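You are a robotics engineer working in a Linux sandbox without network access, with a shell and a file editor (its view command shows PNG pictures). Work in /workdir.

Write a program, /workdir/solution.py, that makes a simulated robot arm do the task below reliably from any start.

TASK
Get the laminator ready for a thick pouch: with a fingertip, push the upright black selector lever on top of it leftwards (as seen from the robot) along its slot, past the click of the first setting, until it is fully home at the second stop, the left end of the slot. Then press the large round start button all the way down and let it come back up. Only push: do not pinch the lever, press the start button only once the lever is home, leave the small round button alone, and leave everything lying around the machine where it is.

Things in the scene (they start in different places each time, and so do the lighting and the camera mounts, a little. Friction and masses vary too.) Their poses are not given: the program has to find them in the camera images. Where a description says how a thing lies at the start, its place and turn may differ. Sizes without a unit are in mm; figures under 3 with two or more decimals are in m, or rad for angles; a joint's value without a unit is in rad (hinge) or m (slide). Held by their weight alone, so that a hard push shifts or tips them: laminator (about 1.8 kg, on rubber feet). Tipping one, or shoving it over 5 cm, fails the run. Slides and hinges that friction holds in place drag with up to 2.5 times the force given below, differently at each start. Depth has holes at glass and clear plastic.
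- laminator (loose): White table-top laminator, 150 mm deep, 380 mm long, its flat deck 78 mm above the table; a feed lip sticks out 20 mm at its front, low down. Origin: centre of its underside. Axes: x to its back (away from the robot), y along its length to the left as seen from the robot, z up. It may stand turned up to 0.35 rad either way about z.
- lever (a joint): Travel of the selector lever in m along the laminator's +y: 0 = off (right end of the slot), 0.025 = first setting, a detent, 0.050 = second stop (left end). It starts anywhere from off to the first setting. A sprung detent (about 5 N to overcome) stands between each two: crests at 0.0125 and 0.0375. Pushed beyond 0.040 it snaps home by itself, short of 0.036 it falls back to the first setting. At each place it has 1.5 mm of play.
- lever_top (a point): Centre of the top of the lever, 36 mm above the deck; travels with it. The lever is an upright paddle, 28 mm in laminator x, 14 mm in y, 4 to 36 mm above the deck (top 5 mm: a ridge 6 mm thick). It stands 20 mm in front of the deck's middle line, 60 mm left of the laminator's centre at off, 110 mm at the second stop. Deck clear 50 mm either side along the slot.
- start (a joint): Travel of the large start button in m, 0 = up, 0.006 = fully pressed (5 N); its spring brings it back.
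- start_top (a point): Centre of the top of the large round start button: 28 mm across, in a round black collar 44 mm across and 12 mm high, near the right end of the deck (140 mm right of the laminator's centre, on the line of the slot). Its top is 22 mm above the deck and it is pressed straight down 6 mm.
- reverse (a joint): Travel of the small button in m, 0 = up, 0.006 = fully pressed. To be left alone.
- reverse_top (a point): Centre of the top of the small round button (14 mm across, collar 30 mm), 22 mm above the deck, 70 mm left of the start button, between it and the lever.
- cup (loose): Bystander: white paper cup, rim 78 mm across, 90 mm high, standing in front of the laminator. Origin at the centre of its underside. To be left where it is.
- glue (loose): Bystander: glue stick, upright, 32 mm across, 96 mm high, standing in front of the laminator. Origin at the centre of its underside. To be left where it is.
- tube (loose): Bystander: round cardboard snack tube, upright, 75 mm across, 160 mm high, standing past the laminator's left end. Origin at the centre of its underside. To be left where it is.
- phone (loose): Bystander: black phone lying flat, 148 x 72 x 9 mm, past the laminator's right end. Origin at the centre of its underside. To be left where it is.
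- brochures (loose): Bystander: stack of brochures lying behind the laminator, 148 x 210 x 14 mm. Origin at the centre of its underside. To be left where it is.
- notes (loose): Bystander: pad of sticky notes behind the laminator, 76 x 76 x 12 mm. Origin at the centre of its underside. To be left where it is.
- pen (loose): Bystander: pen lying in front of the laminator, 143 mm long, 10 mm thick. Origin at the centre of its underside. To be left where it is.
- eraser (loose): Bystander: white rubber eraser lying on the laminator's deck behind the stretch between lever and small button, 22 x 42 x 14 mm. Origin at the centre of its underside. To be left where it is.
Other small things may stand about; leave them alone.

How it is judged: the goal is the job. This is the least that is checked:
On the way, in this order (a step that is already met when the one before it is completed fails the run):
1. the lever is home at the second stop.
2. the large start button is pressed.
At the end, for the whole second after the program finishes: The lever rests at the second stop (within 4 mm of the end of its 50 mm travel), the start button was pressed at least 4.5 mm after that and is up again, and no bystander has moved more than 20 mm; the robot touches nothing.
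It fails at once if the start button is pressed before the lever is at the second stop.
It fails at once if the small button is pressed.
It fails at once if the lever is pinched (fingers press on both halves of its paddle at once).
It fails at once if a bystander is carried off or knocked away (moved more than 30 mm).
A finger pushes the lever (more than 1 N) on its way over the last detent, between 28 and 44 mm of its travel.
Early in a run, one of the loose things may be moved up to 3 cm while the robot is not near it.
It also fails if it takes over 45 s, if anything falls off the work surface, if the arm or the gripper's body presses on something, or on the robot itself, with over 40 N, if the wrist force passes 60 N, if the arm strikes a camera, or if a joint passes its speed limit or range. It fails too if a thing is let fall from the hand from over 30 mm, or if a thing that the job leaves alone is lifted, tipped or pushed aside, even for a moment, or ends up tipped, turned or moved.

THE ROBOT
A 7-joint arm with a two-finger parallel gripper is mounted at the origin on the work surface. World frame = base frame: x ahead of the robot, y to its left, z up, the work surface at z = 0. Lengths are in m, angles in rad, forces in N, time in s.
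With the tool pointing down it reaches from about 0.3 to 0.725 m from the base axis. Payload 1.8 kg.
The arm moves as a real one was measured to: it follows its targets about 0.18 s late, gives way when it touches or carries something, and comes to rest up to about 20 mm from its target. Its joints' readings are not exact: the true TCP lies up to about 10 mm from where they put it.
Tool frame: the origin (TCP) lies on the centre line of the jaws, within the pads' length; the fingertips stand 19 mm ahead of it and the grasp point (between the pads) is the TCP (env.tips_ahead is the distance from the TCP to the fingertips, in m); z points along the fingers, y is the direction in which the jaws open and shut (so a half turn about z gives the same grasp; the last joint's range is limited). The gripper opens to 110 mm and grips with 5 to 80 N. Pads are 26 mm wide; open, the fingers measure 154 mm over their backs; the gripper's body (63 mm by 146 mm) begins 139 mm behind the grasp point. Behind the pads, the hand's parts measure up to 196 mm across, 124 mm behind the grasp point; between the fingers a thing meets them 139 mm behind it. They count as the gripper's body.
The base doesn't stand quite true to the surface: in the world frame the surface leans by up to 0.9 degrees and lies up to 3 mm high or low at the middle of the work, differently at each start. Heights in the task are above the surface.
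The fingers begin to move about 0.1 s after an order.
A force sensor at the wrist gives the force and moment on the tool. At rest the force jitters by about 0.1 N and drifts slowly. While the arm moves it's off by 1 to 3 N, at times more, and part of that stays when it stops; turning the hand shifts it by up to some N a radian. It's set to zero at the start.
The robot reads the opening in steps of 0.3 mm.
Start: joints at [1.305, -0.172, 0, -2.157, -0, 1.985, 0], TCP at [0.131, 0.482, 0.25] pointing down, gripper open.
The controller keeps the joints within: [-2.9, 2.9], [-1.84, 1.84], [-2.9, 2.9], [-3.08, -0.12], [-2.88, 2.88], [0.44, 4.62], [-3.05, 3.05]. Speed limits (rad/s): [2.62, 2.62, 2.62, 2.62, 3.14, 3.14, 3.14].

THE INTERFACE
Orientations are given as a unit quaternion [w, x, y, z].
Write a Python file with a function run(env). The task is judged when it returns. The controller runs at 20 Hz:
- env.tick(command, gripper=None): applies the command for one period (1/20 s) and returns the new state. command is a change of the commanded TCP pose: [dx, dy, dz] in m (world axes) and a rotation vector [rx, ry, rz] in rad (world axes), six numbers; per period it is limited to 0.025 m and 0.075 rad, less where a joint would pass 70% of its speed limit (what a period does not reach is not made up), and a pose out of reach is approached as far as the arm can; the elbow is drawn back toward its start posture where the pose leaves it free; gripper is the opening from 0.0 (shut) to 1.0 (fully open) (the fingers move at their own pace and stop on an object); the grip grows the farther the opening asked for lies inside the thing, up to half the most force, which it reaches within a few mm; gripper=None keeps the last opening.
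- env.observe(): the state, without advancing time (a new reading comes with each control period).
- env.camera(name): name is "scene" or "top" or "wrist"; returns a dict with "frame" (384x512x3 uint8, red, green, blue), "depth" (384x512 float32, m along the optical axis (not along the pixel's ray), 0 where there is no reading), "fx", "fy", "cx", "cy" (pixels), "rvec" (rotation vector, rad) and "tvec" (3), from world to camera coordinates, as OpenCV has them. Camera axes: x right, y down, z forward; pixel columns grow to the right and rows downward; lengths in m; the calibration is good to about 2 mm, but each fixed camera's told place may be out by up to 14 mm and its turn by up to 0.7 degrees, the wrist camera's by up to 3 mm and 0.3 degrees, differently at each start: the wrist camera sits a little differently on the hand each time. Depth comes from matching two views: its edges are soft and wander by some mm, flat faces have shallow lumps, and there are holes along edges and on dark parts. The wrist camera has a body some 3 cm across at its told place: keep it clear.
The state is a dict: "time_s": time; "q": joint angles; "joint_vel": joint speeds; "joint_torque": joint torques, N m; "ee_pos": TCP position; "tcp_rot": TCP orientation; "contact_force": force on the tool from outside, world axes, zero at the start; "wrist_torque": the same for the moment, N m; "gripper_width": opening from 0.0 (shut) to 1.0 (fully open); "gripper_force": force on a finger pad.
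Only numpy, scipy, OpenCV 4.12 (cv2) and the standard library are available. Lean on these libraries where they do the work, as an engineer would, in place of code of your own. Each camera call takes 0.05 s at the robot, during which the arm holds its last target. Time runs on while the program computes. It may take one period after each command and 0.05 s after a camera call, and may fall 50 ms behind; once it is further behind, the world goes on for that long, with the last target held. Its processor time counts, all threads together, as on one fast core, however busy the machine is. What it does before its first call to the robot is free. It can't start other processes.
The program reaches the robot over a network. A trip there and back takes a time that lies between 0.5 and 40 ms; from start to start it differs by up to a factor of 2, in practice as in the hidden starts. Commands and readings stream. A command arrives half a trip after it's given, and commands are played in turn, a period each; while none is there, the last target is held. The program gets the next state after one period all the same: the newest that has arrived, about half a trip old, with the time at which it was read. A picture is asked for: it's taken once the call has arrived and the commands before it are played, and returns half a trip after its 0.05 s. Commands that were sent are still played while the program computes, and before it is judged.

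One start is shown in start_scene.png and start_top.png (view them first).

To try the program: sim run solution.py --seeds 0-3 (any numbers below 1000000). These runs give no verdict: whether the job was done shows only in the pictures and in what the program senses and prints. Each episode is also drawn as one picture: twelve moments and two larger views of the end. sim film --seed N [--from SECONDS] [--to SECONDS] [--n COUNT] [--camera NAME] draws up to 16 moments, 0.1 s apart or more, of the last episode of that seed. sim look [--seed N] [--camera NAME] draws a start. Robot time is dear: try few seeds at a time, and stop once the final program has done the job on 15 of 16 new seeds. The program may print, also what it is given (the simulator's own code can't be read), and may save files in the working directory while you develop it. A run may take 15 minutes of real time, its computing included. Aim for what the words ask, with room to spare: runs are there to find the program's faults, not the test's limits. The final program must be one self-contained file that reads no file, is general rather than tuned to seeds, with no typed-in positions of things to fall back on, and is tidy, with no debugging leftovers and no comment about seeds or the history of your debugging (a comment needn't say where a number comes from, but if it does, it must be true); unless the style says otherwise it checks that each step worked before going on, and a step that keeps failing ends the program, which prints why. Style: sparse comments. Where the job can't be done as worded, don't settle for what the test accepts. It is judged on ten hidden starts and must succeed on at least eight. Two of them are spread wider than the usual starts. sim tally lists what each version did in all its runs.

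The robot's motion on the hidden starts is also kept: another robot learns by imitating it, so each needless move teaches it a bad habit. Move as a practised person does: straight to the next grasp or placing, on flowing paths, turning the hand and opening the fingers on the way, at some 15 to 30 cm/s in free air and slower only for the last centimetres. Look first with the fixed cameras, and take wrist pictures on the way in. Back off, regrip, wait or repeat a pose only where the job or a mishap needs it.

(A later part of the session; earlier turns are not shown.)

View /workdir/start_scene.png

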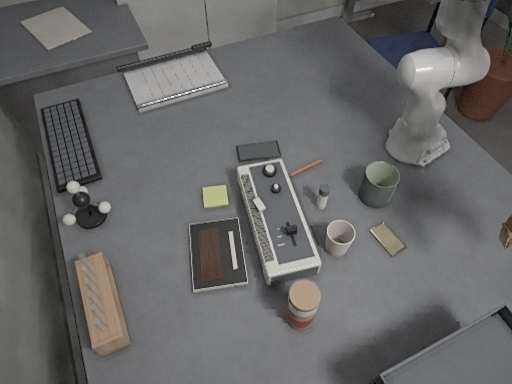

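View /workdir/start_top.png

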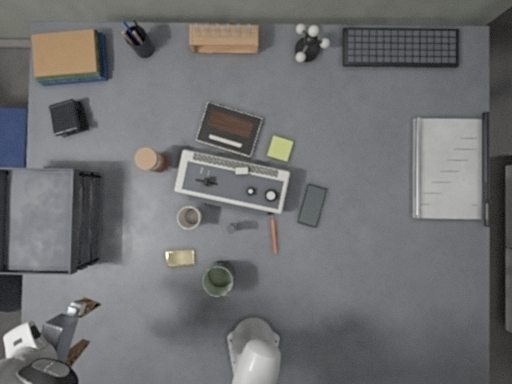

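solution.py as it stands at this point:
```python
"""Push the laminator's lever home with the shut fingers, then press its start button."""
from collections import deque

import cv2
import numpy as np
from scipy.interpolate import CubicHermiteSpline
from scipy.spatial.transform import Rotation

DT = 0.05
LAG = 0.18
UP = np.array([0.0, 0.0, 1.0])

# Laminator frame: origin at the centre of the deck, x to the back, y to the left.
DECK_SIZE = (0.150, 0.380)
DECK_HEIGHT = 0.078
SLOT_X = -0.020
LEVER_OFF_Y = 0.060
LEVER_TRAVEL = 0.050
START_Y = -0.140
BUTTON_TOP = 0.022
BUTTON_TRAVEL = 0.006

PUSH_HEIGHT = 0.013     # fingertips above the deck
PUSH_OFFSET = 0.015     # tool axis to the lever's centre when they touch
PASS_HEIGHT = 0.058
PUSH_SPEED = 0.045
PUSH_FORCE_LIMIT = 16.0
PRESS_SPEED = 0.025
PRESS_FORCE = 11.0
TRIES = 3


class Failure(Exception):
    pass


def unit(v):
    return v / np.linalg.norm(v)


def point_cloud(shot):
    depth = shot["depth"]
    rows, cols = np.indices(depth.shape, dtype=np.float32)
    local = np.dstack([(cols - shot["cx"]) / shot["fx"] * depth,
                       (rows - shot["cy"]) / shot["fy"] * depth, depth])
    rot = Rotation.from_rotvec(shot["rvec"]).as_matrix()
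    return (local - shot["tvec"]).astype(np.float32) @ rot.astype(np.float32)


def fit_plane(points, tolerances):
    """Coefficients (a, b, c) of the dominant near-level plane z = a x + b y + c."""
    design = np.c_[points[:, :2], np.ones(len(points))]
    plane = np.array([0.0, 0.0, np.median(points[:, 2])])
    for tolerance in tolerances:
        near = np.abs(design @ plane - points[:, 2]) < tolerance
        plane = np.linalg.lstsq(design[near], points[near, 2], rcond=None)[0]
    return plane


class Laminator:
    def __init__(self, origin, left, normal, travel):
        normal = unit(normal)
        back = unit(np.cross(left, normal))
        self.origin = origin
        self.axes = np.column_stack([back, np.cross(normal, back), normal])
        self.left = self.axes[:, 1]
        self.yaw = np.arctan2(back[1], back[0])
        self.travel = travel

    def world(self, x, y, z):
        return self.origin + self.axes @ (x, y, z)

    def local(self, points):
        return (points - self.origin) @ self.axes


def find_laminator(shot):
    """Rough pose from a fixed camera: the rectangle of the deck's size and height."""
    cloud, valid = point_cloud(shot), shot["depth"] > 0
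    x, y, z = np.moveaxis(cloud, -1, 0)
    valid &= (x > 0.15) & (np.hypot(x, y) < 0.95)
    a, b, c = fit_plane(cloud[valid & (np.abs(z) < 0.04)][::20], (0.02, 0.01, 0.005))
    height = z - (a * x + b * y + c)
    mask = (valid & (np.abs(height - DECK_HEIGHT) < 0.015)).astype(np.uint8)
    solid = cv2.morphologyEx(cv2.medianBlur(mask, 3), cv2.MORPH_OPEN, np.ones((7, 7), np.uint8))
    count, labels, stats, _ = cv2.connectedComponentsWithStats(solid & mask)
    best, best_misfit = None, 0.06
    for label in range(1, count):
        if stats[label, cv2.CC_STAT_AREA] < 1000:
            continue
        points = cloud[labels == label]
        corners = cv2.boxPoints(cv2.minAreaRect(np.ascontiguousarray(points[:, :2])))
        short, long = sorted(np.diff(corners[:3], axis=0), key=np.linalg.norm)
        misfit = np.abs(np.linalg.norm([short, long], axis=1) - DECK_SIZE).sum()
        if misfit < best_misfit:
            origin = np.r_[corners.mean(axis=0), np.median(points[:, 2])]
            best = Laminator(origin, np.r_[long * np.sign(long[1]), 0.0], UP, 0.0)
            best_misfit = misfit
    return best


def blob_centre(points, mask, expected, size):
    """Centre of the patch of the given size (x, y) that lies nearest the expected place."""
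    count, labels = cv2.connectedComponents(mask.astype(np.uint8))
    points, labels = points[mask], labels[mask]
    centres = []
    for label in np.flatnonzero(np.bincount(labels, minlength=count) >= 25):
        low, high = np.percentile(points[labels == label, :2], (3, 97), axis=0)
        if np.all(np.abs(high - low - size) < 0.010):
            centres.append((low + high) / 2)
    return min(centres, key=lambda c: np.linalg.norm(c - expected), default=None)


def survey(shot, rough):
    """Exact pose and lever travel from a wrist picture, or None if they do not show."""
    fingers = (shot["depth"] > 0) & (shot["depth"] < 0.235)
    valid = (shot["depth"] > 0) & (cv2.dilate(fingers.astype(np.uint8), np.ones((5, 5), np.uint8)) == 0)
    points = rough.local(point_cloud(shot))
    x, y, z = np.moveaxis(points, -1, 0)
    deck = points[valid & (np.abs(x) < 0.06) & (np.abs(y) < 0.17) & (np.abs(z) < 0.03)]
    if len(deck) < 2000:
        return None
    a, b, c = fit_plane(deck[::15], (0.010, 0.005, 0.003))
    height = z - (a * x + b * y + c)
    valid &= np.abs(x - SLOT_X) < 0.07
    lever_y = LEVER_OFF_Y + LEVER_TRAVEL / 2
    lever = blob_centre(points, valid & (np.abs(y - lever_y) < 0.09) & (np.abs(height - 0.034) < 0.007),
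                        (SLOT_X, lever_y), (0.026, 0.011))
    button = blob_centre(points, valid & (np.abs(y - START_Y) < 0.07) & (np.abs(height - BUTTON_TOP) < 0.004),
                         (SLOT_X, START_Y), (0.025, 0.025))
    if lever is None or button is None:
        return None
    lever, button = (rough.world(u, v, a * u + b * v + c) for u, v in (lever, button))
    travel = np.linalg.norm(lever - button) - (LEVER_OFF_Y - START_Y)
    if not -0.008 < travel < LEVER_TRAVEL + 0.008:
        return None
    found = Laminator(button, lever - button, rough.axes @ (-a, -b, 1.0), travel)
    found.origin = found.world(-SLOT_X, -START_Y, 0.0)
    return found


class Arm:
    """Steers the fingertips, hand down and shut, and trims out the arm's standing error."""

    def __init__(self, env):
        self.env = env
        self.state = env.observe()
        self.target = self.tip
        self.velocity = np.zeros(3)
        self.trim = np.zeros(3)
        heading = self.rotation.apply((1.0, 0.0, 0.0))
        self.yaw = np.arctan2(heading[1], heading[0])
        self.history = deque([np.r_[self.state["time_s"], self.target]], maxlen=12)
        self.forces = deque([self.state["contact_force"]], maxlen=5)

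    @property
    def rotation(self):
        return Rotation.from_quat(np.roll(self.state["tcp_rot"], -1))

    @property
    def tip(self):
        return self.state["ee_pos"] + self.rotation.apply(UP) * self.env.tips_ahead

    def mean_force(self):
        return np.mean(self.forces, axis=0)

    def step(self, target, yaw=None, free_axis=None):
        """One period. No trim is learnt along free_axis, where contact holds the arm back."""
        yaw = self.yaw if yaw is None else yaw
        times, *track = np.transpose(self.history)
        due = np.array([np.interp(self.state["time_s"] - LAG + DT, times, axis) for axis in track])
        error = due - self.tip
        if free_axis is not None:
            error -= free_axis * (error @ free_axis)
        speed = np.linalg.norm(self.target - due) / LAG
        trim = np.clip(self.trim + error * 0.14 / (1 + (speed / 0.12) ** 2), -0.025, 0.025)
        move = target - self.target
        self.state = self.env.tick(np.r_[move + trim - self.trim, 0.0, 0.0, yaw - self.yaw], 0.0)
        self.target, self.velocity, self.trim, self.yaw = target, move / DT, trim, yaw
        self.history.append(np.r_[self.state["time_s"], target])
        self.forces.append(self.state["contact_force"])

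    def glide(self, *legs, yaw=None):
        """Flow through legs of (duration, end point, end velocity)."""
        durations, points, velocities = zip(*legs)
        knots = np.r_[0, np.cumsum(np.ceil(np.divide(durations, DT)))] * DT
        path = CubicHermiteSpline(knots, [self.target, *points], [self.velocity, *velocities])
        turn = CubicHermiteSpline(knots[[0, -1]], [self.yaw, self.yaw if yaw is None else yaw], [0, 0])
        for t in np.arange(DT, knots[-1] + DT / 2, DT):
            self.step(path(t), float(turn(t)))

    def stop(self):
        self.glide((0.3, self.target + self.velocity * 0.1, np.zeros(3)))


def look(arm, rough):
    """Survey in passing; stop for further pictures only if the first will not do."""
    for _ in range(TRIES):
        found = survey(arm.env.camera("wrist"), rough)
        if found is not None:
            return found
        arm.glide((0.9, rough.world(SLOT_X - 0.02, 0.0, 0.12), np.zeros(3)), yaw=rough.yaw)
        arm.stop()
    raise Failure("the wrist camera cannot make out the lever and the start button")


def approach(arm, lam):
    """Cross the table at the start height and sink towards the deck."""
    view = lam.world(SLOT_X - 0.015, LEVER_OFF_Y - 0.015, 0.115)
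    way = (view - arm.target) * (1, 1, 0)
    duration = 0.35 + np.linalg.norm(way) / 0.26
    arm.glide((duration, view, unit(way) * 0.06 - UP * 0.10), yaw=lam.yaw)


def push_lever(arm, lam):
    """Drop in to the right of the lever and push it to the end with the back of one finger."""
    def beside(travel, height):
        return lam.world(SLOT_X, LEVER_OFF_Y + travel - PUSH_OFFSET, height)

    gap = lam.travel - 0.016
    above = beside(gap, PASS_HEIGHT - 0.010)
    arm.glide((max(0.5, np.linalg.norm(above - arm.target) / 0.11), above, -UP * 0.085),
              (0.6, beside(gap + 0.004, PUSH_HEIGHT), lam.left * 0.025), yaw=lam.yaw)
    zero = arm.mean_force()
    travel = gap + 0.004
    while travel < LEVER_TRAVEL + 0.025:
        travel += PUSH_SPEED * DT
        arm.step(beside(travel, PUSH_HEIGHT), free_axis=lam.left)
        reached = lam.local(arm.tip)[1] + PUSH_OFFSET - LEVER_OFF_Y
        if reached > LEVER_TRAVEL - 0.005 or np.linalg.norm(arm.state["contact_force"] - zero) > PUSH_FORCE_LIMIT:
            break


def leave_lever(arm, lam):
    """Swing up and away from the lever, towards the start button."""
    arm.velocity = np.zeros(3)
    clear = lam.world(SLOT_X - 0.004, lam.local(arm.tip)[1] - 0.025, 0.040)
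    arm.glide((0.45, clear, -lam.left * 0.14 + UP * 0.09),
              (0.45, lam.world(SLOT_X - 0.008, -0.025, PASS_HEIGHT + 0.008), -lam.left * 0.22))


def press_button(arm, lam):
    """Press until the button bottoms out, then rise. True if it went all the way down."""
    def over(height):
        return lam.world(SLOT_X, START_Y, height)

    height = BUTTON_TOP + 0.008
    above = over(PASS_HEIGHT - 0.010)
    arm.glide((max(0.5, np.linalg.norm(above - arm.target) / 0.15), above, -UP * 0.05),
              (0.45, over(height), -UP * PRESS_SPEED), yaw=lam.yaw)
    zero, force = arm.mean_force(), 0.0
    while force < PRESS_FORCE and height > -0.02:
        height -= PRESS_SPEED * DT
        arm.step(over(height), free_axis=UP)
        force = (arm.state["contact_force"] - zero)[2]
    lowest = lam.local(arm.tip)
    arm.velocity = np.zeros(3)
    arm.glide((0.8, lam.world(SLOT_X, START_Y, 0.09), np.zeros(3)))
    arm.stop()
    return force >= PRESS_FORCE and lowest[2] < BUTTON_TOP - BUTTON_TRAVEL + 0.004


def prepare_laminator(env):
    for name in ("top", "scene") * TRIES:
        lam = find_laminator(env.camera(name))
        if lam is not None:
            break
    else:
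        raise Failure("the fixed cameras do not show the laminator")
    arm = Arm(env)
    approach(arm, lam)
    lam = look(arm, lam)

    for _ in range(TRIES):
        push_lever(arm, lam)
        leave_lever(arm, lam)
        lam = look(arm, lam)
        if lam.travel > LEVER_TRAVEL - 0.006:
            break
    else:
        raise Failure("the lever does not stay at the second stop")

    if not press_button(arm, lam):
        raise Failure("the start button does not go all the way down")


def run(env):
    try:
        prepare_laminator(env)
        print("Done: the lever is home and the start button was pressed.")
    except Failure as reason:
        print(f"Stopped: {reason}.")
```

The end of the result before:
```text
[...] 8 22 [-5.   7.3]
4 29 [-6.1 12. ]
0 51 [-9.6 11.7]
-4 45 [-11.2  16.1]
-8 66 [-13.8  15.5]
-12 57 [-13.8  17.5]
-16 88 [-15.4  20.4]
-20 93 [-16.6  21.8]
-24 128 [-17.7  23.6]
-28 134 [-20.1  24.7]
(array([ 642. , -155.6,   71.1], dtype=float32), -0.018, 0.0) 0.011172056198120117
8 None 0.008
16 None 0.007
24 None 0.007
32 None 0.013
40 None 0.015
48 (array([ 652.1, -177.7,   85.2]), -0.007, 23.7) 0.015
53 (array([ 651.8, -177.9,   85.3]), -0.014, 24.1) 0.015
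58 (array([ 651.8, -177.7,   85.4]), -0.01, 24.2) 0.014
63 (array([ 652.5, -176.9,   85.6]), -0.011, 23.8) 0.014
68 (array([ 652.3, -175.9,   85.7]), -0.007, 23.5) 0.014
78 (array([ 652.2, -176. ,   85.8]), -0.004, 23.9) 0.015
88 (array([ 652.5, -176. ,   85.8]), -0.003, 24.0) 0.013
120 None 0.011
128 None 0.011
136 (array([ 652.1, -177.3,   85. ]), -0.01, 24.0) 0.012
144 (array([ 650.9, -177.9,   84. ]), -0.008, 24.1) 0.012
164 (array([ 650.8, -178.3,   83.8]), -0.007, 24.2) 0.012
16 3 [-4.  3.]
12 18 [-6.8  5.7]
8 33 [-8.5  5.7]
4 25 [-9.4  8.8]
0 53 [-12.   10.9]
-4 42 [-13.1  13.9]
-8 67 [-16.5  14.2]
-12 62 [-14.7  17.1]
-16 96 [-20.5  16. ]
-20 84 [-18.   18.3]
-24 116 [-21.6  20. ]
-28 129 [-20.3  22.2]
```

```bash
cd /workdir; sed -i 's/^PUSH_OFFSET = 0.015 /PUSH_OFFSET = 0.017 /' solution.py; cat solution.py hook.py > dev.py; sim run dev.py --seeds 0-1
cat > tr.py <<'E'
import pickle,glob,sys,numpy as np
np.set_printoptions(precision=1,suppress=True,linewidth=160,floatmode='fixed')
for f in sorted(glob.glob('data/r_*'))[-int(sys.argv[1]):]:
    L,S=pickle.load(open(f,'rb'));print(f)
    o,A,tv=[s[2] for s in S if s[0]=='survey' and s[2]][0]
    for i,(ph,s,tg,trim,tip,c) in enumerate(L):
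        if c or (ph!='approach' and i%2==0) or i%10==0:print(i,ph[:5],'%.2f'%s['time_s'],(tg-o)@A*1e3,(tip-o)@A*1e3,trim@A*1e3,s['contact_force']@A,'*'*c)
E
python3 tr.py 2
```

```text
seed 0: ran (11.26 s)
  peaks (forces smoothed over 0.04 s; joint_speed as a share of its limit): {'wrist_N': 15.09, 'joint_speed': 0.2}
  printed:
    find_laminator (array([548.6, -30.6,  85. ], dtype=float32), -0.451, 0.0)
    survey (array([542.6, -39.1,  87.9]), -0.433, np.float64(21.9))
    survey (array([544.1, -35. ,  88. ]), -0.438, np.float64(49.1))
    Done: the lever is home and the start button was pressed.
seed 1: ran (12.24 s)
  peaks (forces smoothed over 0.04 s; joint_speed as a share of its limit): {'wrist_N': 13.41, 'joint_speed': 0.26}
  printed:
    find_laminator (array([ 642. , -155.6,   71.1], dtype=float32), -0.018, 0.0)
    survey (array([ 652.2, -177.7,   85.5]), -0.013, np.float64(24.0))
    survey (array([ 652.2, -175.3,   85.5]), -0.009, np.float64(48.7))
    Done: the lever is home and the start button was pressed.
seed 0 drawn, picture: /workdir/pics/film_10_0.png
seed 1 drawn, picture: /workdir/pics/film_10_1.png
2 run
data/r_1799214438989484881.pk
0 appro 0.12 [-530.3  650.7  148.7] [-530.6  651.0  148.7] [0.0 0.0 0.0] [ 0.1  0.0 -0.0] 
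10 appro 0.62 [-497.6  611.1  152.8] [-516.1  642.2  146.8] [ 2.2 -4.3  0.9] [-1.0  1.5 -0.6] 
20 appro 1.12 [-423.5  521.2  160.2] [-446.1  564.2  157.0] [  4.0 -14.0   3.3] [-1.9 -0.4 -0.6] 
30 appro 1.62 [-325.3  402.3  165.8] [-353.6  442.4  166.3] [  4.2 -18.0   3.1] [-3.4  1.6 -1.8] 
40 appro 2.12 [-220.7  275.7  164.9] [-263.5  307.5  166.1] [  5.8 -19.2   3.1] [-4.1 -0.3 -0.7] 
50 appro 2.62 [-127.1  162.8  152.4] [-167.0  184.7  162.4] [ 11.9 -18.0   1.9] [-3.4 -0.1  2.1] 
60 appro 3.12 [-62.2  84.9 123.4] [-82.6  94.7 138.3] [ 18.2 -15.8  -0.9] [-4.1 -0.7  0.4] 
66 push_ 3.49 [-43.6  63.3  96.3] [-42.3  54.5 105.2] [ 19.8 -11.8  -3.2] [-4.9 -0.6 -1.3] 
68 push_ 3.59 [-38.2  59.1  87.0] [-37.6  50.5  95.9] [18.7 -8.9 -3.8] [-5.3  0.1 -1.4] 
70 push_ 3.69 [-32.5  55.8  78.0] [-33.6  49.2  88.5] [17.4 -6.3 -3.4] [-6.1 -0.0 -0.9] 
72 push_ 3.79 [-27.1  53.3  69.3] [-29.7  49.0  81.2] [16.2 -4.3 -3.3] [-5.0  0.7  0.0] 
74 push_ 3.89 [-22.9  51.8  60.7] [-25.8  48.9  73.6] [15.4 -2.9 -3.5] [-6.1  0.1  0.3] 
76 push_ 3.99 [-20.4  51.1  52.2] [-22.0  48.6  65.5] [14.9 -1.9 -3.9] [-6.6  0.4 -0.1] 
78 push_ 4.09 [-20.0  51.0  43.7] [-18.5  48.1  56.7] [14.4 -1.2 -4.3] [-5.2  0.4 -0.5] 
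80 push_ 4.19 [-20.0  51.0  35.4] [-15.8  48.1  47.5] [13.8 -0.5 -4.7] [-5.8 -0.3 -0.2] 
82 push_ 4.29 [-20.0  51.1  27.6] [-13.6  48.6  38.7] [12.7  0.1 -5.0] [-5.3  0.6  0.4] 
84 push_ 4.39 [-20.0  51.4  21.0] [-11.5  49.1  30.6] [11.1  0.7 -5.2] [-5.7  0.2  0.8] 
86 push_ 4.49 [-20.0  52.3  16.1] [-10.2  49.9  23.0] [ 9.0  1.1 -5.3] [-5.2  0.6  0.4] 
88 push_ 4.59 [-20.0  53.9  13.4] [-10.4  51.0  15.9] [ 6.5  1.4 -5.2] [-5.3 -0.2  0.3] 
90 push_ 4.69 [-20.0  57.3  13.0] [-11.8  52.8  10.0] [ 4.0  1.6 -4.7] [-5.2 -0.4 -0.7] *
91 push_ 4.74 [-20.0  59.5  13.0] [-12.6  53.9   7.8] [ 2.9  1.6 -4.1] [-5.1  0.4 -0.2] *
92 push_ 4.79 [-20.0  61.8  13.0] [-13.2  55.1   5.9] [ 1.9  1.6 -3.4] [-5.9 -0.0  0.1] *
93 push_ 4.84 [-20.0  64.0  13.0] [-13.6  56.6   4.4] [ 1.0  1.6 -2.5] [-5.2  0.3  0.1] *
94 push_ 4.89 [-20.0  66.3  13.0] [-13.9  58.2   3.3] [ 0.1  1.6 -1.4] [-5.2 -0.4 -0.2] *
95 push_ 4.94 [-20.0  68.5  13.0] [-14.1  60.0   2.7] [-0.7  1.6 -0.1] [-5.4 -0.4 -0.2] *
96 push_ 4.99 [-20.0  70.8  13.0] [-14.4  62.2   2.6] [-1.4  1.6  1.2] [-5.6 -0.5  0.1] *
97 push_ 5.04 [-20.0  73.0  13.0] [-14.6  63.8   3.0] [-2.2  1.6  2.6] [-5.4 -0.9 -0.3] *
98 push_ 5.09 [-20.0  75.3  13.0] [-14.9  65.0   4.0] [-2.9  1.6  3.9] [-5.3 -1.1 -0.2] *
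99 push_ 5.14 [-20.0  77.5  13.0] [-15.3  66.2   5.2] [-3.5  1.6  5.1] [-4.6 -1.9  0.1] *
100 push_ 5.19 [-20.0  79.8  13.0] [-15.6  66.9   6.8] [-4.1  1.6  6.1] [-4.9 -2.4  0.4] *
101 push_ 5.24 [-20.0  82.0  13.0] [-16.0  67.7   8.5] [-4.7  1.6  6.9] [-4.8 -1.8 -0.8] *
102 push_ 5.29 [-20.0  84.3  13.0] [-16.5  68.7  10.2] [-5.2  1.6  7.5] [-5.3 -3.3 -0.4] *
103 push_ 5.34 [-20.0  86.5  13.0] [-17.0  69.5  11.7] [-5.7  1.6  7.8] [-5.2 -3.9 -0.2] *
104 push_ 5.39 [-20.0  88.8  13.0] [-17.5  70.5  13.2] [-6.1  1.6  8.0] [-5.2 -4.1 -0.7] *
105 push_ 5.44 [-20.0  91.0  13.0] [-17.9  71.3  14.5] [-6.4  1.6  8.0] [-4.7 -4.7 -0.1] *
106 push_ 5.49 [-20.0  93.3  13.0] [-18.3  72.1  15.6] [-6.7  1.6  7.8] [-4.7 -5.0  0.3] *
107 push_ 5.54 [-20.0  95.5  13.0] [-18.6  72.8  16.5] [-6.9  1.6  7.5] [-4.1 -5.6  0.6] *
108 push_ 5.59 [-20.0  97.8  13.0] [-18.8  73.4  17.2] [-7.1  1.6  7.0] [-4.6 -5.9  0.3] *
109 push_ 5.64 [-20.0 100.0  13.0] [-18.9  73.8  17.5] [-7.2  1.6  6.4] [-4.5 -6.8  0.2] *
110 push_ 5.69 [-20.0 102.3  13.0] [-18.9  74.0  17.6] [-7.4  1.6  5.9] [-4.8 -7.6  0.3] *
111 push_ 5.74 [-20.0 104.5  13.0] [-18.9  74.1  17.6] [-7.5  1.6  5.3] [-5.0 -7.9  1.6] *
112 push_ 5.79 [-20.0 106.8  13.0] [-18.9  74.4  17.6] [-7.7  1.6  4.7] [-4.9 -8.6  1.7] *
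113 push_ 5.84 [-20.0 109.0  13.0] [-18.9  75.1  17.6] [-7.8  1.6  4.1] [-4.7 -8.4  1.9] *
114 push_ 5.89 [-20.0 111.3  13.0] [-18.9  76.9  17.5] [-8.0  1.6  3.5] [-5.1 -7.2  2.0] *
115 push_ 5.94 [-20.0 113.5  13.0] [-18.9  80.1  17.5] [-8.1  1.6  2.9] [-5.1 -5.7  2.3] *
116 push_ 5.99 [-20.0 115.8  13.0] [-18.9  84.6  17.5] [-8.3  1.6  2.3] [-5.8 -4.5  2.8] *
117 push_ 6.04 [-20.0 118.0  13.0] [-19.0  90.8  17.3] [-8.4  1.6  1.7] [-4.8 -1.7  1.9] *
118 leave 6.09 [-20.1 116.9  13.5] [-19.0  96.1  16.7] [-8.5  4.4  1.1] [-5.3 -8.4  5.6] 
120 leave 6.19 [-21.0 109.2  17.0] [-19.0  96.8  17.0] [-8.8  9.6  0.1] [-4.6 -7.3  2.3] 
122 leave 6.29 [-22.3  96.3  23.2] [-19.1  96.6  17.1] [-9.1 13.9 -0.6] [-4.2 -6.2  1.6] 
124 leave 6.39 [-23.5  80.9  31.1] [-19.3  96.2  17.5] [-9.4 16.0 -0.7] [-4.7 -2.9  0.3] 
126 leave 6.49 [-24.0  65.8  40.0] [-19.9  95.5  18.6] [-9.7 16.1  0.0] [-5.3  0.6 -0.9] 
128 leave 6.59 [-24.5  49.6  48.7] [-20.7  91.1  22.3] [-10.2  14.4   1.5] [-5.5  1.5 -0.9] 
130 leave 6.69 [-25.7  30.1  56.4] [-23.3  80.1  29.1] [-10.5  11.6   3.5] [-6.4  0.3  0.5] 
132 leave 6.79 [-27.0   8.5  62.3] [-27.4  62.9  38.7] [-10.5   8.8   5.3] [-6.6  1.4 -1.9] 
134 leave 6.89 [-27.9 -13.9  65.6] [-31.1  40.2  49.8] [-10.3   6.2   6.7] [-5.3 -0.1 -0.6] 
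136 press 7.07 [-28.0 -36.0  66.3] [-36.7  -5.9  66.4] [-9.8  3.8  7.6] [-5.1 -1.9  0.6] 
138 press 7.17 [-27.5 -57.4  66.4] [-40.0 -26.1  71.8] [-8.0  0.9  7.3] [-6.7  0.7 -0.1] 
140 press 7.27 [-26.3 -77.4  65.6] [-41.7 -40.8  74.3] [-6.5  0.1  6.6] [-6.2 -0.3 -0.0] 
142 press 7.37 [-24.7 -95.5  64.1] [-40.8 -57.2  74.9] [-4.9 -1.2  5.7] [-6.8  0.3  1.2] 
144 press 7.47 [ -23.0 -111.1   61.8] [-38.7 -76.3  73.5] [-3.1 -3.1  4.5] [-5.1 -0.2  1.5] 
146 press 7.57 [ -21.4 -123.6   58.7] [-36.2 -96.4  70.4] [-1.1 -5.1  3.2] [-6.4 -0.5 -0.1] 
148 press 7.67 [ -20.1 -132.5   55.0] [ -33.4 -115.3   66.1] [ 1.1 -6.6  1.9] [-6.0 -2.1  0.0] 
150 press 7.77 [ -19.3 -137.1   50.6] [ -30.2 -131.2   60.9] [ 3.4 -7.3  0.6] [-5.6 -1.4  1.4] 
152 press 7.87 [ -19.2 -137.7   45.8] [ -26.5 -143.0   55.0] [ 5.7 -6.7 -0.4] [-6.3 -0.5 -0.2] 
154 press 7.97 [ -19.2 -137.7   41.1] [ -22.5 -149.0   48.5] [ 7.2 -4.6 -1.1] [-4.8 -0.6  0.5] 
156 press 8.07 [ -19.2 -137.7   36.8] [ -19.4 -148.8   41.7] [ 7.9 -1.5 -1.3] [-6.5  1.0 -0.0] 
158 press 8.17 [ -19.3 -137.8   33.1] [ -17.5 -144.6   35.8] [ 7.8  1.1 -1.0] [-4.8 -0.3 -0.2] 
160 press 8.27 [ -19.3 -137.7   30.2] [ -16.5 -139.5   31.5] [ 7.3  2.6 -0.3] [-6.1  0.4 -0.4] 
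161 press 8.32 [ -19.3 -137.7   29.0] [ -15.9 -137.5   30.1] [ 6.9  2.9 -0.3] [-5.7 -0.1 -0.2] *
162 press 8.37 [ -19.3 -137.7   27.7] [ -15.5 -135.9   29.2] [ 6.4  2.8 -0.3] [-5.8  0.1  0.2] *
163 press 8.42 [ -19.3 -137.7   26.5] [ -15.1 -134.7   28.6] [ 5.9  2.6 -0.3] [-5.4  0.5  0.4] *
164 press 8.47 [ -19.3 -137.8   25.2] [ -14.9 -133.9   28.1] [ 5.4  2.2 -0.3] [-5.5  0.4 -0.3] *
165 press 8.52 [ -19.3 -137.8   24.0] [ -14.9 -133.5   27.7] [ 4.8  1.6 -0.4] [-5.8  0.5  0.1] *
166 press 8.57 [ -19.3 -137.8   22.7] [ -15.0 -133.5   27.2] [ 4.2  1.1 -0.4] [-5.6  0.4 -0.0] *
167 press 8.62 [ -19.3 -137.8   21.5] [ -15.3 -133.7   26.6] [ 3.6  0.5 -0.4] [-5.5  0.7 -0.1] *
168 press 8.67 [ -19.3 -137.8   20.2] [ -15.9 -134.0   25.9] [ 3.0 -0.1 -0.4] [-5.9  0.4 -0.0] *
169 press 8.72 [ -19.3 -137.8   19.0] [ -16.4 -134.6   24.9] [ 2.6 -0.6 -0.4] [-5.7  0.1 -0.1] *
170 press 8.77 [ -19.3 -137.8   17.7] [ -16.9 -135.2   23.7] [ 2.2 -1.0 -0.4] [-5.2  0.4  0.1] *
171 press 8.82 [ -19.3 -137.8   16.5] [ -17.4 -135.9   22.4] [ 1.8 -1.4 -0.4] [-5.5 -0.1  0.2] *
172 press 8.87 [ -19.3 -137.8   15.2] [ -17.9 -136.5   21.1] [ 1.6 -1.6 -0.4] [-6.0 -0.2  0.3] *
173 press 8.92 [ -19.3 -137.8   14.0] [ -18.3 -136.9   19.6] [ 1.4 -1.8 -0.4] [-6.4  0.3 -0.1] *
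174 press 8.97 [ -19.3 -137.8   12.7] [ -18.7 -137.3   18.3] [ 1.3 -1.9 -0.4] [-5.7  0.4  0.7] *
175 press 9.02 [ -19.3 -137.8   11.5] [ -18.6 -137.2   17.3] [ 1.2 -2.0 -0.4] [-5.7  0.3  1.1] *
176 press 9.07 [ -19.3 -137.8   10.2] [ -18.6 -137.2   16.7] [ 1.1 -2.1 -0.4] [-5.8  0.4  2.0] *
177 press 9.12 [ -19.3 -137.8    9.0] [ -18.6 -137.2   16.4] [ 1.0 -2.2 -0.4] [-5.9  0.2  2.5] *
178 press 9.17 [ -19.3 -137.8    7.7] [ -18.6 -137.2   16.0] [ 0.9 -2.3 -0.4] [-5.9  0.2  2.8] *
179 press 9.22 [ -19.3 -137.8    6.5] [ -18.6 -137.2   15.6] [ 0.8 -2.4 -0.4] [-5.7  0.4  3.4] *
180 press 9.27 [ -19.3 -137.8    5.2] [ -18.6 -137.2   15.1] [ 0.6 -2.4 -0.4] [-5.9  0.7  3.1] *
181 press 9.32 [ -19.3 -137.8    4.0] [ -18.6 -137.2   14.5] [ 0.5 -2.5 -0.4] [-6.0  0.9  3.4] *
182 press 9.37 [ -19.4 -137.8    2.7] [ -18.6 -137.2   13.8] [ 0.4 -2.6 -0.4] [-6.1  0.5  4.0] *
183 press 9.42 [ -19.4 -137.8    1.5] [ -18.6 -137.2   13.2] [ 0.3 -2.7 -0.4] [-6.2  0.9  3.9] *
184 press 9.47 [ -19.4 -137.8    0.2] [ -18.6 -137.2   12.6] [ 0.2 -2.8 -0.5] [-6.1  0.9  4.4] *
185 press 9.52 [ -19.4 -137.8   -1.0] [ -18.6 -137.2   12.0] [ 0.1 -2.9 -0.5] [-6.1  0.8  5.3] *
186 press 9.57 [ -19.4 -137.8   -2.3] [ -18.5 -137.2   11.7] [-0.0 -3.0 -0.5] [-6.8  1.3  8.2] *
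187 press 9.62 [ -19.4 -137.8   -3.5] [ -18.6 -137.2   11.7] [-0.1 -3.1 -0.5] [-6.9  1.4  8.5] *
188 press 9.67 [ -19.4 -137.8   -4.8] [ -18.6 -137.2   11.7] [-0.3 -3.2 -0.5] [-6.9  1.5  8.7] *
189 press 9.72 [ -19.4 -137.8   -6.0] [ -18.6 -137.2   11.6] [-0.4 -3.3 -0.5] [-7.0  1.6  9.2] *
190 press 9.77 [ -19.4 -137.8   -7.3] [ -18.6 -137.2   11.5] [-0.5 -3.4 -0.5] [-7.2  1.7 10.2] *
191 press 9.82 [ -19.4 -137.8   -8.5] [ -18.5 -137.2   11.5] [-0.6 -3.5 -0.5] [-7.5  1.8 11.0] *
192 press 9.87 [ -19.4 -137.8   -7.4] [ -18.5 -137.3   11.4] [-0.7 -3.6 -2.8] [-7.7  1.8 11.6] 
194 press 9.97 [ -19.4 -137.8    0.6] [ -18.5 -137.3   11.2] [-1.0 -3.8 -7.9] [-8.3  2.1 12.8] 
196 press 10.07 [ -19.3 -137.8   14.4] [ -18.5 -137.3   11.2] [ -1.2  -3.9 -12.0] [-8.0  2.1 12.9] 
198 press 10.17 [ -19.3 -137.7   31.6] [ -18.4 -137.4   11.7] [ -1.3  -4.0 -13.8] [-7.9  2.2  8.9] 
200 press 10.27 [ -19.2 -137.7   50.1] [ -18.2 -137.5   12.5] [ -1.4  -4.0 -13.5] [-7.3  1.7  4.4] 
202 press 10.37 [ -19.1 -137.7   67.3] [ -17.7 -137.9   16.4] [ -1.6  -4.0 -11.3] [-6.5  1.1  1.5] 
204 press 10.47 [ -19.1 -137.7   81.1] [ -16.5 -139.5   26.5] [-1.8 -4.0 -7.1] [-5.0  0.0 -1.1] 
206 press 10.57 [ -19.1 -137.7   89.1] [ -15.7 -141.1   42.4] [-2.3 -3.6 -0.9] [-5.4  0.2 -1.9] 
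208 press 10.67 [ -19.1 -137.7   91.2] [ -15.5 -141.7   61.6] [-3.1 -2.7  6.8] [-6.0 -0.1  0.0] 
210 press 10.77 [ -19.1 -137.7   92.2] [ -15.6 -141.7   79.5] [-4.1 -1.6 12.8] [-6.5  0.7  0.2] 
212 press 10.87 [ -19.1 -137.7   92.4] [ -16.2 -140.9   92.8] [-5.0 -0.5 15.0] [-6.5  0.4  1.2] 
data/r_1799214439721934853.pk
0 appro 0.11 [-590.8  301.0  143.2] [-591.3  301.2  143.1] [0.0 0.0 0.0] [-0.0  0.0 -0.0] 
10 appro 0.61 [-535.9  277.1  148.7] [-568.8  298.9  141.5] [ 3.6 -2.9  1.0] [-1.4  0.4 -0.3] 
20 appro 1.11 [-416.8  225.1  157.7] [-458.3  254.0  154.3] [  8.3 -10.0   3.2] [ 2.2  1.1 -0.4] 
30 appro 1.61 [-270.3  161.2  162.1] [-312.5  182.8  163.2] [  9.8 -12.9   3.1] [5.0 1.3 1.5] 
40 appro 2.11 [-133.7  101.4  154.1] [-179.9  103.3  161.7] [ 12.4 -11.6   2.8] [ 7.4 -3.2  0.3] 
50 appro 2.61 [-43.9  61.9 125.7] [-63.6  57.1 140.7] [16.7 -4.7  0.1] [ 8.7 -6.2 -0.4] 
54 push_ 2.88 [-28.7  55.1 107.0] [-27.0  47.4 117.7] [16.9 -1.1 -1.5] [ 9.7 -6.6 -0.3] 
56 push_ 2.98 [-24.4  52.9  96.2] [-20.4  45.7 108.7] [15.4  1.2 -2.3] [ 9.1 -6.1 -0.3] 
58 push_ 3.08 [-21.8  51.2  84.8] [-16.2  46.1 100.7] [13.6  3.0 -2.4] [ 8.6 -5.3  0.3] 
60 push_ 3.17 [-20.5  50.1  73.4] [-13.0  47.3  92.6] [11.8  4.3 -2.8] [ 8.3 -6.5 -0.6] 
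62 push_ 3.27 [-20.0  49.3  62.4] [-10.1  48.9  83.5] [10.0  5.0 -3.7] [ 8.8 -6.1  1.0] 
64 push_ 3.38 [-20.0  49.0  52.5] [-8.6 50.0 72.5] [ 7.8  5.2 -5.1] [ 8.5 -6.9 -0.3] 
66 push_ 3.48 [-20.0  48.9  43.7] [-9.1 50.3 60.1] [ 5.5  5.0 -6.4] [ 8.2 -5.8 -0.5] 
68 push_ 3.58 [-20.0  48.8  35.4] [-11.0  50.1  47.8] [ 3.2  4.7 -7.3] [ 8.8 -6.4 -0.7] 
70 push_ 3.67 [-20.0  48.9  27.6] [-13.5  49.7  36.9] [ 1.3  4.5 -7.5] [ 7.7 -6.8 -0.4] 
72 push_ 3.77 [-20.0  49.3  21.0] [-16.0  49.3  27.6] [-0.0  4.3 -7.1] [ 8.7 -6.7  0.0] 
74 push_ 3.88 [-20.0  50.2  16.1] [-18.2  49.0  20.0] [-0.9  4.2 -6.5] [ 8.5 -5.8 -0.2] 
76 push_ 3.98 [-20.0  51.8  13.4] [-20.0  49.1  14.1] [-1.2  4.3 -5.8] [ 8.0 -6.4 -0.6] 
78 push_ 4.08 [-20.0  55.2  13.0] [-21.2  49.7  10.1] [-1.1  4.4 -4.8] [ 8.4 -6.2 -0.1] *
79 push_ 4.12 [-20.0  57.4  13.0] [-21.6  50.3   8.9] [-1.0  4.4 -4.3] [ 8.6 -6.8 -0.7] *
80 push_ 4.17 [-20.0  59.7  13.0] [-21.9  51.2   8.2] [-0.7  4.4 -3.7] [ 8.6 -6.5 -0.4] *
81 push_ 4.22 [-20.0  61.9  13.0] [-22.4  52.4   7.9] [-0.5  4.4 -3.1] [ 9.0 -6.4 -0.2] *
82 push_ 4.28 [-20.0  64.2  13.0] [-23.0  53.9   7.8] [-0.2  4.4 -2.4] [ 8.9 -6.2  0.2] *
83 push_ 4.33 [-20.0  66.4  13.0] [-23.7  55.7   7.7] [ 0.2  4.4 -1.7] [ 8.0 -6.3 -0.5] *
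84 push_ 4.38 [-20.0  68.7  13.0] [-24.4  57.5   7.8] [ 0.7  4.4 -1.0] [ 7.4 -6.1 -0.8] *
85 push_ 4.42 [-20.0  70.9  13.0] [-24.9  59.6   8.2] [ 1.3  4.4 -0.4] [ 7.6 -6.4 -0.9] *
86 push_ 4.47 [-20.0  73.2  13.0] [-25.0  61.9   8.8] [1.9 4.4 0.3] [ 8.3 -5.6 -0.8] *
87 push_ 4.53 [-20.0  75.4  13.0] [-24.7  64.3   9.7] [2.6 4.4 0.8] [ 8.3 -5.6 -0.3] *
88 push_ 4.58 [-20.0  77.7  13.0] [-24.1  66.7  10.7] [3.2 4.4 1.2] [ 8.0 -6.5 -0.6] *
89 push_ 4.62 [-20.0  79.9  13.0] [-23.3  68.6  11.5] [3.7 4.4 1.5] [ 7.7 -8.0  0.3] *
90 push_ 4.67 [-20.0  82.2  13.0] [-22.5  70.1  12.0] [4.2 4.4 1.7] [ 7.3 -8.5  0.3] *
91 push_ 4.72 [-20.0  84.4  13.0] [-21.7  71.4  12.4] [4.5 4.4 1.8] [ 7.2 -8.1  0.6] *
92 push_ 4.78 [-20.0  86.7  13.0] [-20.8  72.8  12.6] [4.7 4.4 1.9] [ 7.1 -9.1  0.7] *
93 push_ 4.83 [-20.0  88.9  13.0] [-20.5  74.0  12.6] [4.8 4.4 2.0] [  6.1 -11.2   1.9] *
94 push_ 4.88 [-20.0  91.2  13.0] [-20.6  74.3  12.6] [4.9 4.4 2.0] [  6.3 -12.6   2.7] *
95 push_ 4.92 [-20.0  93.4  13.0] [-20.6  74.3  12.7] [4.9 4.4 2.1] [  6.2 -12.1   1.7] *
96 push_ 4.97 [-20.0  95.7  13.0] [-20.6  74.5  12.7] [5.0 4.4 2.1] [  6.1 -13.3   1.9] *
97 push_ 5.03 [-20.0  97.9  13.0] [-20.7  74.8  12.7] [5.1 4.4 2.1] [  6.2 -14.3   2.4] *
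98 push_ 5.08 [-20.0 100.2  13.0] [-20.7  75.2  12.8] [5.2 4.4 2.2] [  6.5 -15.2   2.0] *
99 push_ 5.12 [-20.0 102.4  13.0] [-20.7  75.6  12.8] [5.3 4.4 2.2] [  5.7 -15.3   2.1] *
100 push_ 5.17 [-20.0 104.7  13.0] [-20.7  76.7  12.8] [5.4 4.4 2.2] [  6.1 -15.5   2.1] *
101 push_ 5.22 [-20.0 106.9  13.0] [-20.7  78.7  12.9] [5.5 4.4 2.3] [  6.9 -13.8   2.0] *
102 push_ 5.28 [-20.0 109.2  13.0] [-20.7  81.7  12.9] [5.6 4.4 2.3] [  6.7 -12.4   1.0] *
103 push_ 5.33 [-20.0 111.4  13.0] [-20.7  85.9  13.0] [5.7 4.4 2.3] [ 7.0 -9.5 -1.0] *
104 push_ 5.38 [-20.0 113.7  13.0] [-20.6  91.0  13.3] [5.7 4.4 2.3] [ 7.7 -7.0 -0.2] *
106 leave 5.47 [-20.5 110.1  14.9] [-19.8  98.7  13.3] [5.9 8.4 2.2] [  6.4 -12.1   4.3] 
108 leave 5.58 [-21.7 100.7  19.8] [-19.3  99.9  13.7] [ 5.8 11.9  2.1] [  6.4 -12.3   1.4] 
110 leave 5.67 [-23.0  87.6  27.0] [-19.2  99.6  13.7] [ 5.5 13.9  2.3] [  6.4 -10.3   0.8] 
112 leave 5.78 [-23.9  73.1  35.5] [-18.1  99.1  14.5] [ 5.1 14.2  3.2] [ 8.2 -6.4 -0.8] 
114 leave 5.88 [-24.1  58.4  44.4] [-14.9  97.3  18.6] [ 4.4 12.7  4.8] [ 8.9 -5.3 -0.5] 
116 leave 5.97 [-25.0  40.4  52.7] [-11.3  90.7  27.0] [3.1 9.8 6.7] [ 9.0 -5.3 -0.0] 
118 leave 6.08 [-26.3  19.6  59.6] [-8.8 78.0 38.6] [1.5 6.5 8.4] [ 8.1 -3.8 -0.1] 
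120 leave 6.17 [-27.5  -2.6  64.3] [-7.5 58.4 50.8] [-0.2  3.2  9.4] [ 8.1 -5.9  1.9] 
122 leave 6.28 [-28.0 -25.0  66.0] [-7.9 33.1 61.5] [-2.0  0.1 10.0] [ 7.4 -6.4  0.4] 
124 press 6.44 [-27.9 -47.1  66.4] [-11.9 -11.3  72.5] [-4.7 -3.6  9.6] [ 8.0 -8.2 -0.3] 
126 press 6.54 [-27.0 -68.3  65.8] [-15.8 -30.4  74.5] [-6.9 -5.7  8.7] [ 7.9 -7.5  0.4] 
128 press 6.64 [-25.8 -87.9  64.3] [-20.6 -49.8  73.6] [-8.0 -6.8  7.8] [ 8.6 -5.7  0.3] 
130 press 6.74 [ -24.3 -105.1   61.9] [-24.6 -71.6  71.4] [-8.6 -8.3  6.9] [ 8.0 -6.4  0.5] 
132 press 6.84 [ -22.9 -119.2   58.8] [-27.4 -93.9  68.8] [-8.7 -9.6  6.1] [ 9.2 -6.7  0.5] 
134 press 6.94 [ -21.7 -129.3   55.0] [ -29.2 -114.2   66.1] [ -8.1 -10.3   5.1] [ 8.0 -6.8  0.5] 
136 press 7.04 [ -21.0 -134.8   50.6] [ -29.2 -130.1   62.8] [ -6.8 -10.3   3.8] [ 8.9 -7.7  0.1] 
138 press 7.14 [ -20.9 -135.5   45.7] [ -28.9 -140.7   59.2] [-5.1 -9.2  2.2] [ 7.9 -6.7  1.0] 
140 press 7.24 [ -20.9 -135.5   41.0] [ -28.7 -145.7   55.4] [-3.1 -7.2  0.3] [ 8.4 -6.4 -0.7] 
142 press 7.34 [ -20.9 -135.5   36.7] [ -28.0 -146.2   50.5] [-1.1 -4.4 -1.9] [ 9.1 -6.9  0.1] 
144 press 7.44 [ -20.9 -135.5   33.1] [ -26.7 -144.4   44.6] [ 0.7 -1.7 -4.0] [ 7.7 -5.9 -0.5] 
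146 press 7.54 [ -20.9 -135.5   30.2] [ -25.0 -141.8   38.1] [ 2.2  0.5 -5.6] [ 8.3 -5.3 -0.4] 
147 press 7.59 [ -20.9 -135.5   28.9] [ -24.1 -140.7   34.7] [ 2.7  1.3 -5.6] [ 8.5 -5.8 -0.5] *
148 press 7.64 [ -20.9 -135.5   27.7] [ -23.3 -139.6   31.5] [ 3.2  2.0 -5.6] [ 8.4 -6.1 -0.7] *
149 press 7.69 [ -20.9 -135.5   26.4] [ -22.7 -138.5   28.4] [ 3.5  2.6 -5.6] [ 7.9 -5.8 -0.1] *
150 press 7.74 [ -20.9 -135.5   25.2] [ -22.3 -137.7   25.7] [ 3.8  3.0 -5.6] [ 8.1 -5.5 -0.5] *
151 press 7.79 [ -20.9 -135.5   23.9] [ -22.0 -137.0   23.4] [ 3.9  3.3 -5.6] [ 8.3 -5.3 -0.4] *
152 press 7.84 [ -20.9 -135.5   22.7] [ -21.7 -136.5   21.6] [ 4.1  3.5 -5.6] [ 8.6 -5.7 -0.1] *
153 press 7.89 [ -20.9 -135.5   21.4] [ -21.4 -136.1   20.1] [ 4.2  3.6 -5.6] [ 8.6 -5.4  0.0] *
154 press 7.94 [ -20.9 -135.5   20.2] [ -21.2 -135.9   18.9] [ 4.3  3.7 -5.6] [ 8.1 -5.9  0.4] *
155 press 7.99 [ -20.9 -135.5   18.9] [ -21.1 -135.9   18.0] [ 4.3  3.7 -5.6] [ 7.5 -6.7  1.3] *
156 press 8.04 [ -20.9 -135.5   17.7] [ -21.1 -135.9   17.5] [ 4.3  3.8 -5.6] [ 7.5 -6.1  1.7] *
157 press 8.09 [ -20.9 -135.6   16.4] [ -21.1 -135.9   17.3] [ 4.3  3.8 -5.6] [ 7.4 -6.0  2.2] *
158 press 8.14 [ -20.9 -135.6   15.2] [ -21.1 -135.9   17.0] [ 4.4  3.8 -5.6] [ 7.1 -6.3  2.4] *
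159 press 8.19 [ -20.9 -135.6   13.9] [ -21.1 -135.9   16.8] [ 4.4  3.9 -5.6] [ 7.0 -6.1  2.6] *
160 press 8.24 [ -20.9 -135.6   12.7] [ -21.0 -135.9   16.4] [ 4.4  3.9 -5.6] [ 6.9 -6.4  3.0] *
161 press 8.29 [ -20.9 -135.6   11.4] [ -21.0 -135.8   15.8] [ 4.4  4.0 -5.6] [ 6.9 -6.4  3.0] *
162 press 8.34 [ -20.9 -135.6   10.2] [ -21.0 -135.8   15.1] [ 4.4  4.0 -5.6] [ 6.5 -7.0  4.2] *
163 press 8.39 [ -20.9 -135.6    8.9] [ -21.0 -135.8   14.3] [ 4.5  4.1 -5.6] [ 6.4 -6.8  4.2] *
164 press 8.44 [ -20.9 -135.6    7.7] [ -21.0 -135.8   13.5] [ 4.5  4.1 -5.6] [ 6.0 -7.0  4.4] *
165 press 8.49 [ -20.9 -135.6    6.4] [ -21.0 -135.8   12.7] [ 4.5  4.1 -5.6] [ 6.2 -6.6  4.9] *
166 press 8.54 [ -20.9 -135.6    5.2] [ -20.9 -135.8   12.1] [ 4.5  4.2 -5.6] [ 5.3 -6.7  9.1] *
167 press 8.59 [ -20.9 -135.6    3.9] [ -20.9 -135.8   12.1] [ 4.5  4.2 -5.6] [ 5.0 -6.8  9.4] *
168 press 8.64 [ -20.9 -135.6    2.7] [ -20.9 -135.8   12.1] [ 4.5  4.2 -5.6] [ 4.8 -7.1  9.4] *
169 press 8.69 [ -20.9 -135.6    1.4] [ -20.9 -135.8   12.1] [ 4.5  4.3 -5.6] [ 4.7 -7.0  9.4] *
170 press 8.74 [ -20.9 -135.6    0.2] [ -20.9 -135.8   12.0] [ 4.5  4.3 -5.6] [ 4.7 -7.0  9.9] *
171 press 8.79 [ -20.9 -135.6   -1.1] [ -20.9 -135.8   11.9] [ 4.5  4.3 -5.6] [ 4.4 -7.0 10.9] *
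172 press 8.84 [ -20.9 -135.6   -2.3] [ -20.9 -135.8   11.8] [ 4.5  4.4 -5.6] [ 3.9 -7.1 11.9] *
174 press 8.94 [ -20.9 -135.6    1.6] [ -20.8 -135.8   11.7] [ 4.5  4.4 -8.8] [ 3.4 -7.4 13.6] 
176 press 9.04 [ -20.9 -135.6   12.1] [ -20.8 -135.8   11.7] [  4.4   4.5 -12.3] [ 3.3 -7.3 14.2] 
178 press 9.14 [ -20.9 -135.5   26.9] [ -20.7 -135.8   11.8] [  4.4   4.5 -14.3] [ 3.3 -7.3 12.5] 
180 press 9.24 [ -20.9 -135.5   43.9] [ -20.4 -135.7   12.5] [  4.4   4.6 -14.4] [ 4.7 -7.1  4.8] 
182 press 9.34 [ -20.9 -135.5   60.9] [ -19.4 -135.4   14.6] [  4.3   4.6 -12.5] [ 6.3 -6.4  2.5] 
184 press 9.44 [ -20.9 -135.5   75.7] [ -17.1 -134.6   22.4] [ 4.0  4.6 -8.8] [ 7.6 -6.0 -0.3] 
186 press 9.54 [ -20.9 -135.5   86.2] [ -14.2 -133.4   36.3] [ 3.3  4.4 -3.2] [ 8.8 -6.0 -2.2] 
188 press 9.64 [ -20.9 -135.5   90.2] [ -12.4 -132.4   54.6] [1.8 3.9 3.8] [10.8 -6.7  0.5] 
190 press 9.74 [ -20.9 -135.5   91.6] [ -11.8 -131.9   73.0] [-0.5  3.0 10.6] [ 9.0 -6.0  0.5] 
192 press 9.84 [ -20.9 -135.5   92.2] [ -12.7 -132.0   87.7] [-3.0  2.0 14.3] [ 8.4 -5.6  1.5] 
194 press 9.94 [ -20.9 -135.5   92.2] [ -15.0 -132.6   97.2] [-5.1  1.1 14.6] [ 7.9 -5.8  0.4]
```

```bash
cd /workdir; cat > idn.py <<'E'
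import pickle,glob,numpy as np
from scipy.optimize import least_squares
import cv2
runs=[]
for f in sorted(glob.glob('data/m_*')):
    _,log,_=pickle.load(open(f,'rb'))
    runs.append((np.array([s['time_s'] for c,y,s in log]),np.array([c for c,y,s in log]),np.array([s['ee_pos'] for c,y,s in log])))
for f in sorted(glob.glob('data/r_*')):
    L,_=pickle.load(open(f,'rb'));L=L[:[i for i,l in enumerate(L) if l[5]][0]+8]
    runs.append((np.array([l[1]['time_s'] for l in L]),np.array([l[2]+l[3] for l in L]),np.array([l[4] for l in L])))
def sim(p,t,u,x0):
    wn,z,d,fr=p;T=np.arange(t[0],t[-1]+.01,.005)
    tt=np.c_[t-.0499,t].ravel();uu=np.stack([np.r_[u[:1],u[:-1]],u],1).reshape(-1,3);o=np.argsort(tt,kind='stable')
    U=np.stack([np.interp(T-d,np.maximum.accumulate(tt),uu[:,k]) for k in range(3)],1)
    x=x0.copy();v=np.zeros(3);X=[]
    for a in U:
        v=v+.005*(wn*wn*(a-x-fr*np.tanh(v/.02))-2*z*wn*v);x=x+.005*v;X.append(x)
    X=np.array(X);return np.stack([np.interp(t,T,X[:,k]) for k in range(3)],1)
for fix in(0,1):
  res=lambda p:np.concatenate([(sim([*p[:3],p[3]*fix],t,u,x[0])-x).ravel() for t,u,x in runs])
  r=least_squares(res,[10,.8,.02,.002],x_scale=[1,.1,.01,.001]);print(r.x,np.std(r.fun)*1e3,abs(r.fun).max()*1e3)
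  np.set_printoptions(precision=1,suppress=True)
for t,u,x in runs[2:]: print(((x-sim(r.x,t,u,x[0]))*1e3)[::4].T)
print(r.x.tolist())
E
python3 idn.py
```

View /workdir/pics/film_10_0.png

```text
[1.02479233e+01 5.63759542e-01 1.03849759e-01 2.00000000e-03] 4.886047233444151 14.243476354401485
[9.9 0.5 0.1 0. ] 4.818669169863212 14.393768068587665
[[ -0.   -0.1   1.7   4.6   7.5   9.4  10.6  10.8  10.2   4.8  -4.4 -10.2
  -11.9 -13.5 -14.  -13.7 -12.8 -10.6  -8.2  -8.6  -8.6  -5.3  -2.7  -1.6
    1.8]
 [  0.    0.4   3.2   7.8  11.8  10.9   8.7   6.5   4.9   1.6  -0.5  -1.9
   -3.3  -1.3   0.1   0.2  -1.5  -3.1  -2.2  -1.2  -1.2  -1.   -0.4   1.1
    1.4]
 [ -0.   -0.1  -1.7  -4.1  -3.3  -1.2   0.    0.2   0.1  -3.1  -2.7  -0.3
   -0.3  -1.3  -1.6  -1.8  -2.3  -4.5  -4.6  -2.6  -2.8  -2.   -1.7  -3.6
   -6.6]]
[[-0.  -0.   3.2  6.8  9.8 11.7 12.6 12.6  9.6 -0.2 -7.2 -8.4 -9.2 -9.1
  -8.1 -4.9 -1.2 -1.8 -2.9 -3.3 -3.1 -4.7]
 [ 0.   0.4  2.9  7.5 10.   8.3  5.7  3.3  0.3 -3.9 -5.4 -7.6 -6.8 -5.6
  -6.3 -5.4 -4.2 -3.7 -3.5 -3.3 -2.9 -1.8]
 [-0.  -0.1 -1.9 -4.  -2.8 -0.6  0.4  0.3 -1.7 -3.2 -1.5 -1.7 -3.1 -3.8
  -5.1 -4.2 -0.6 -1.3 -2.  -1.4 -0.7 -1.1]]
[9.94248716849853, 0.5071896939295083, 0.0983000044564546, 0.0024115904098328004]
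```

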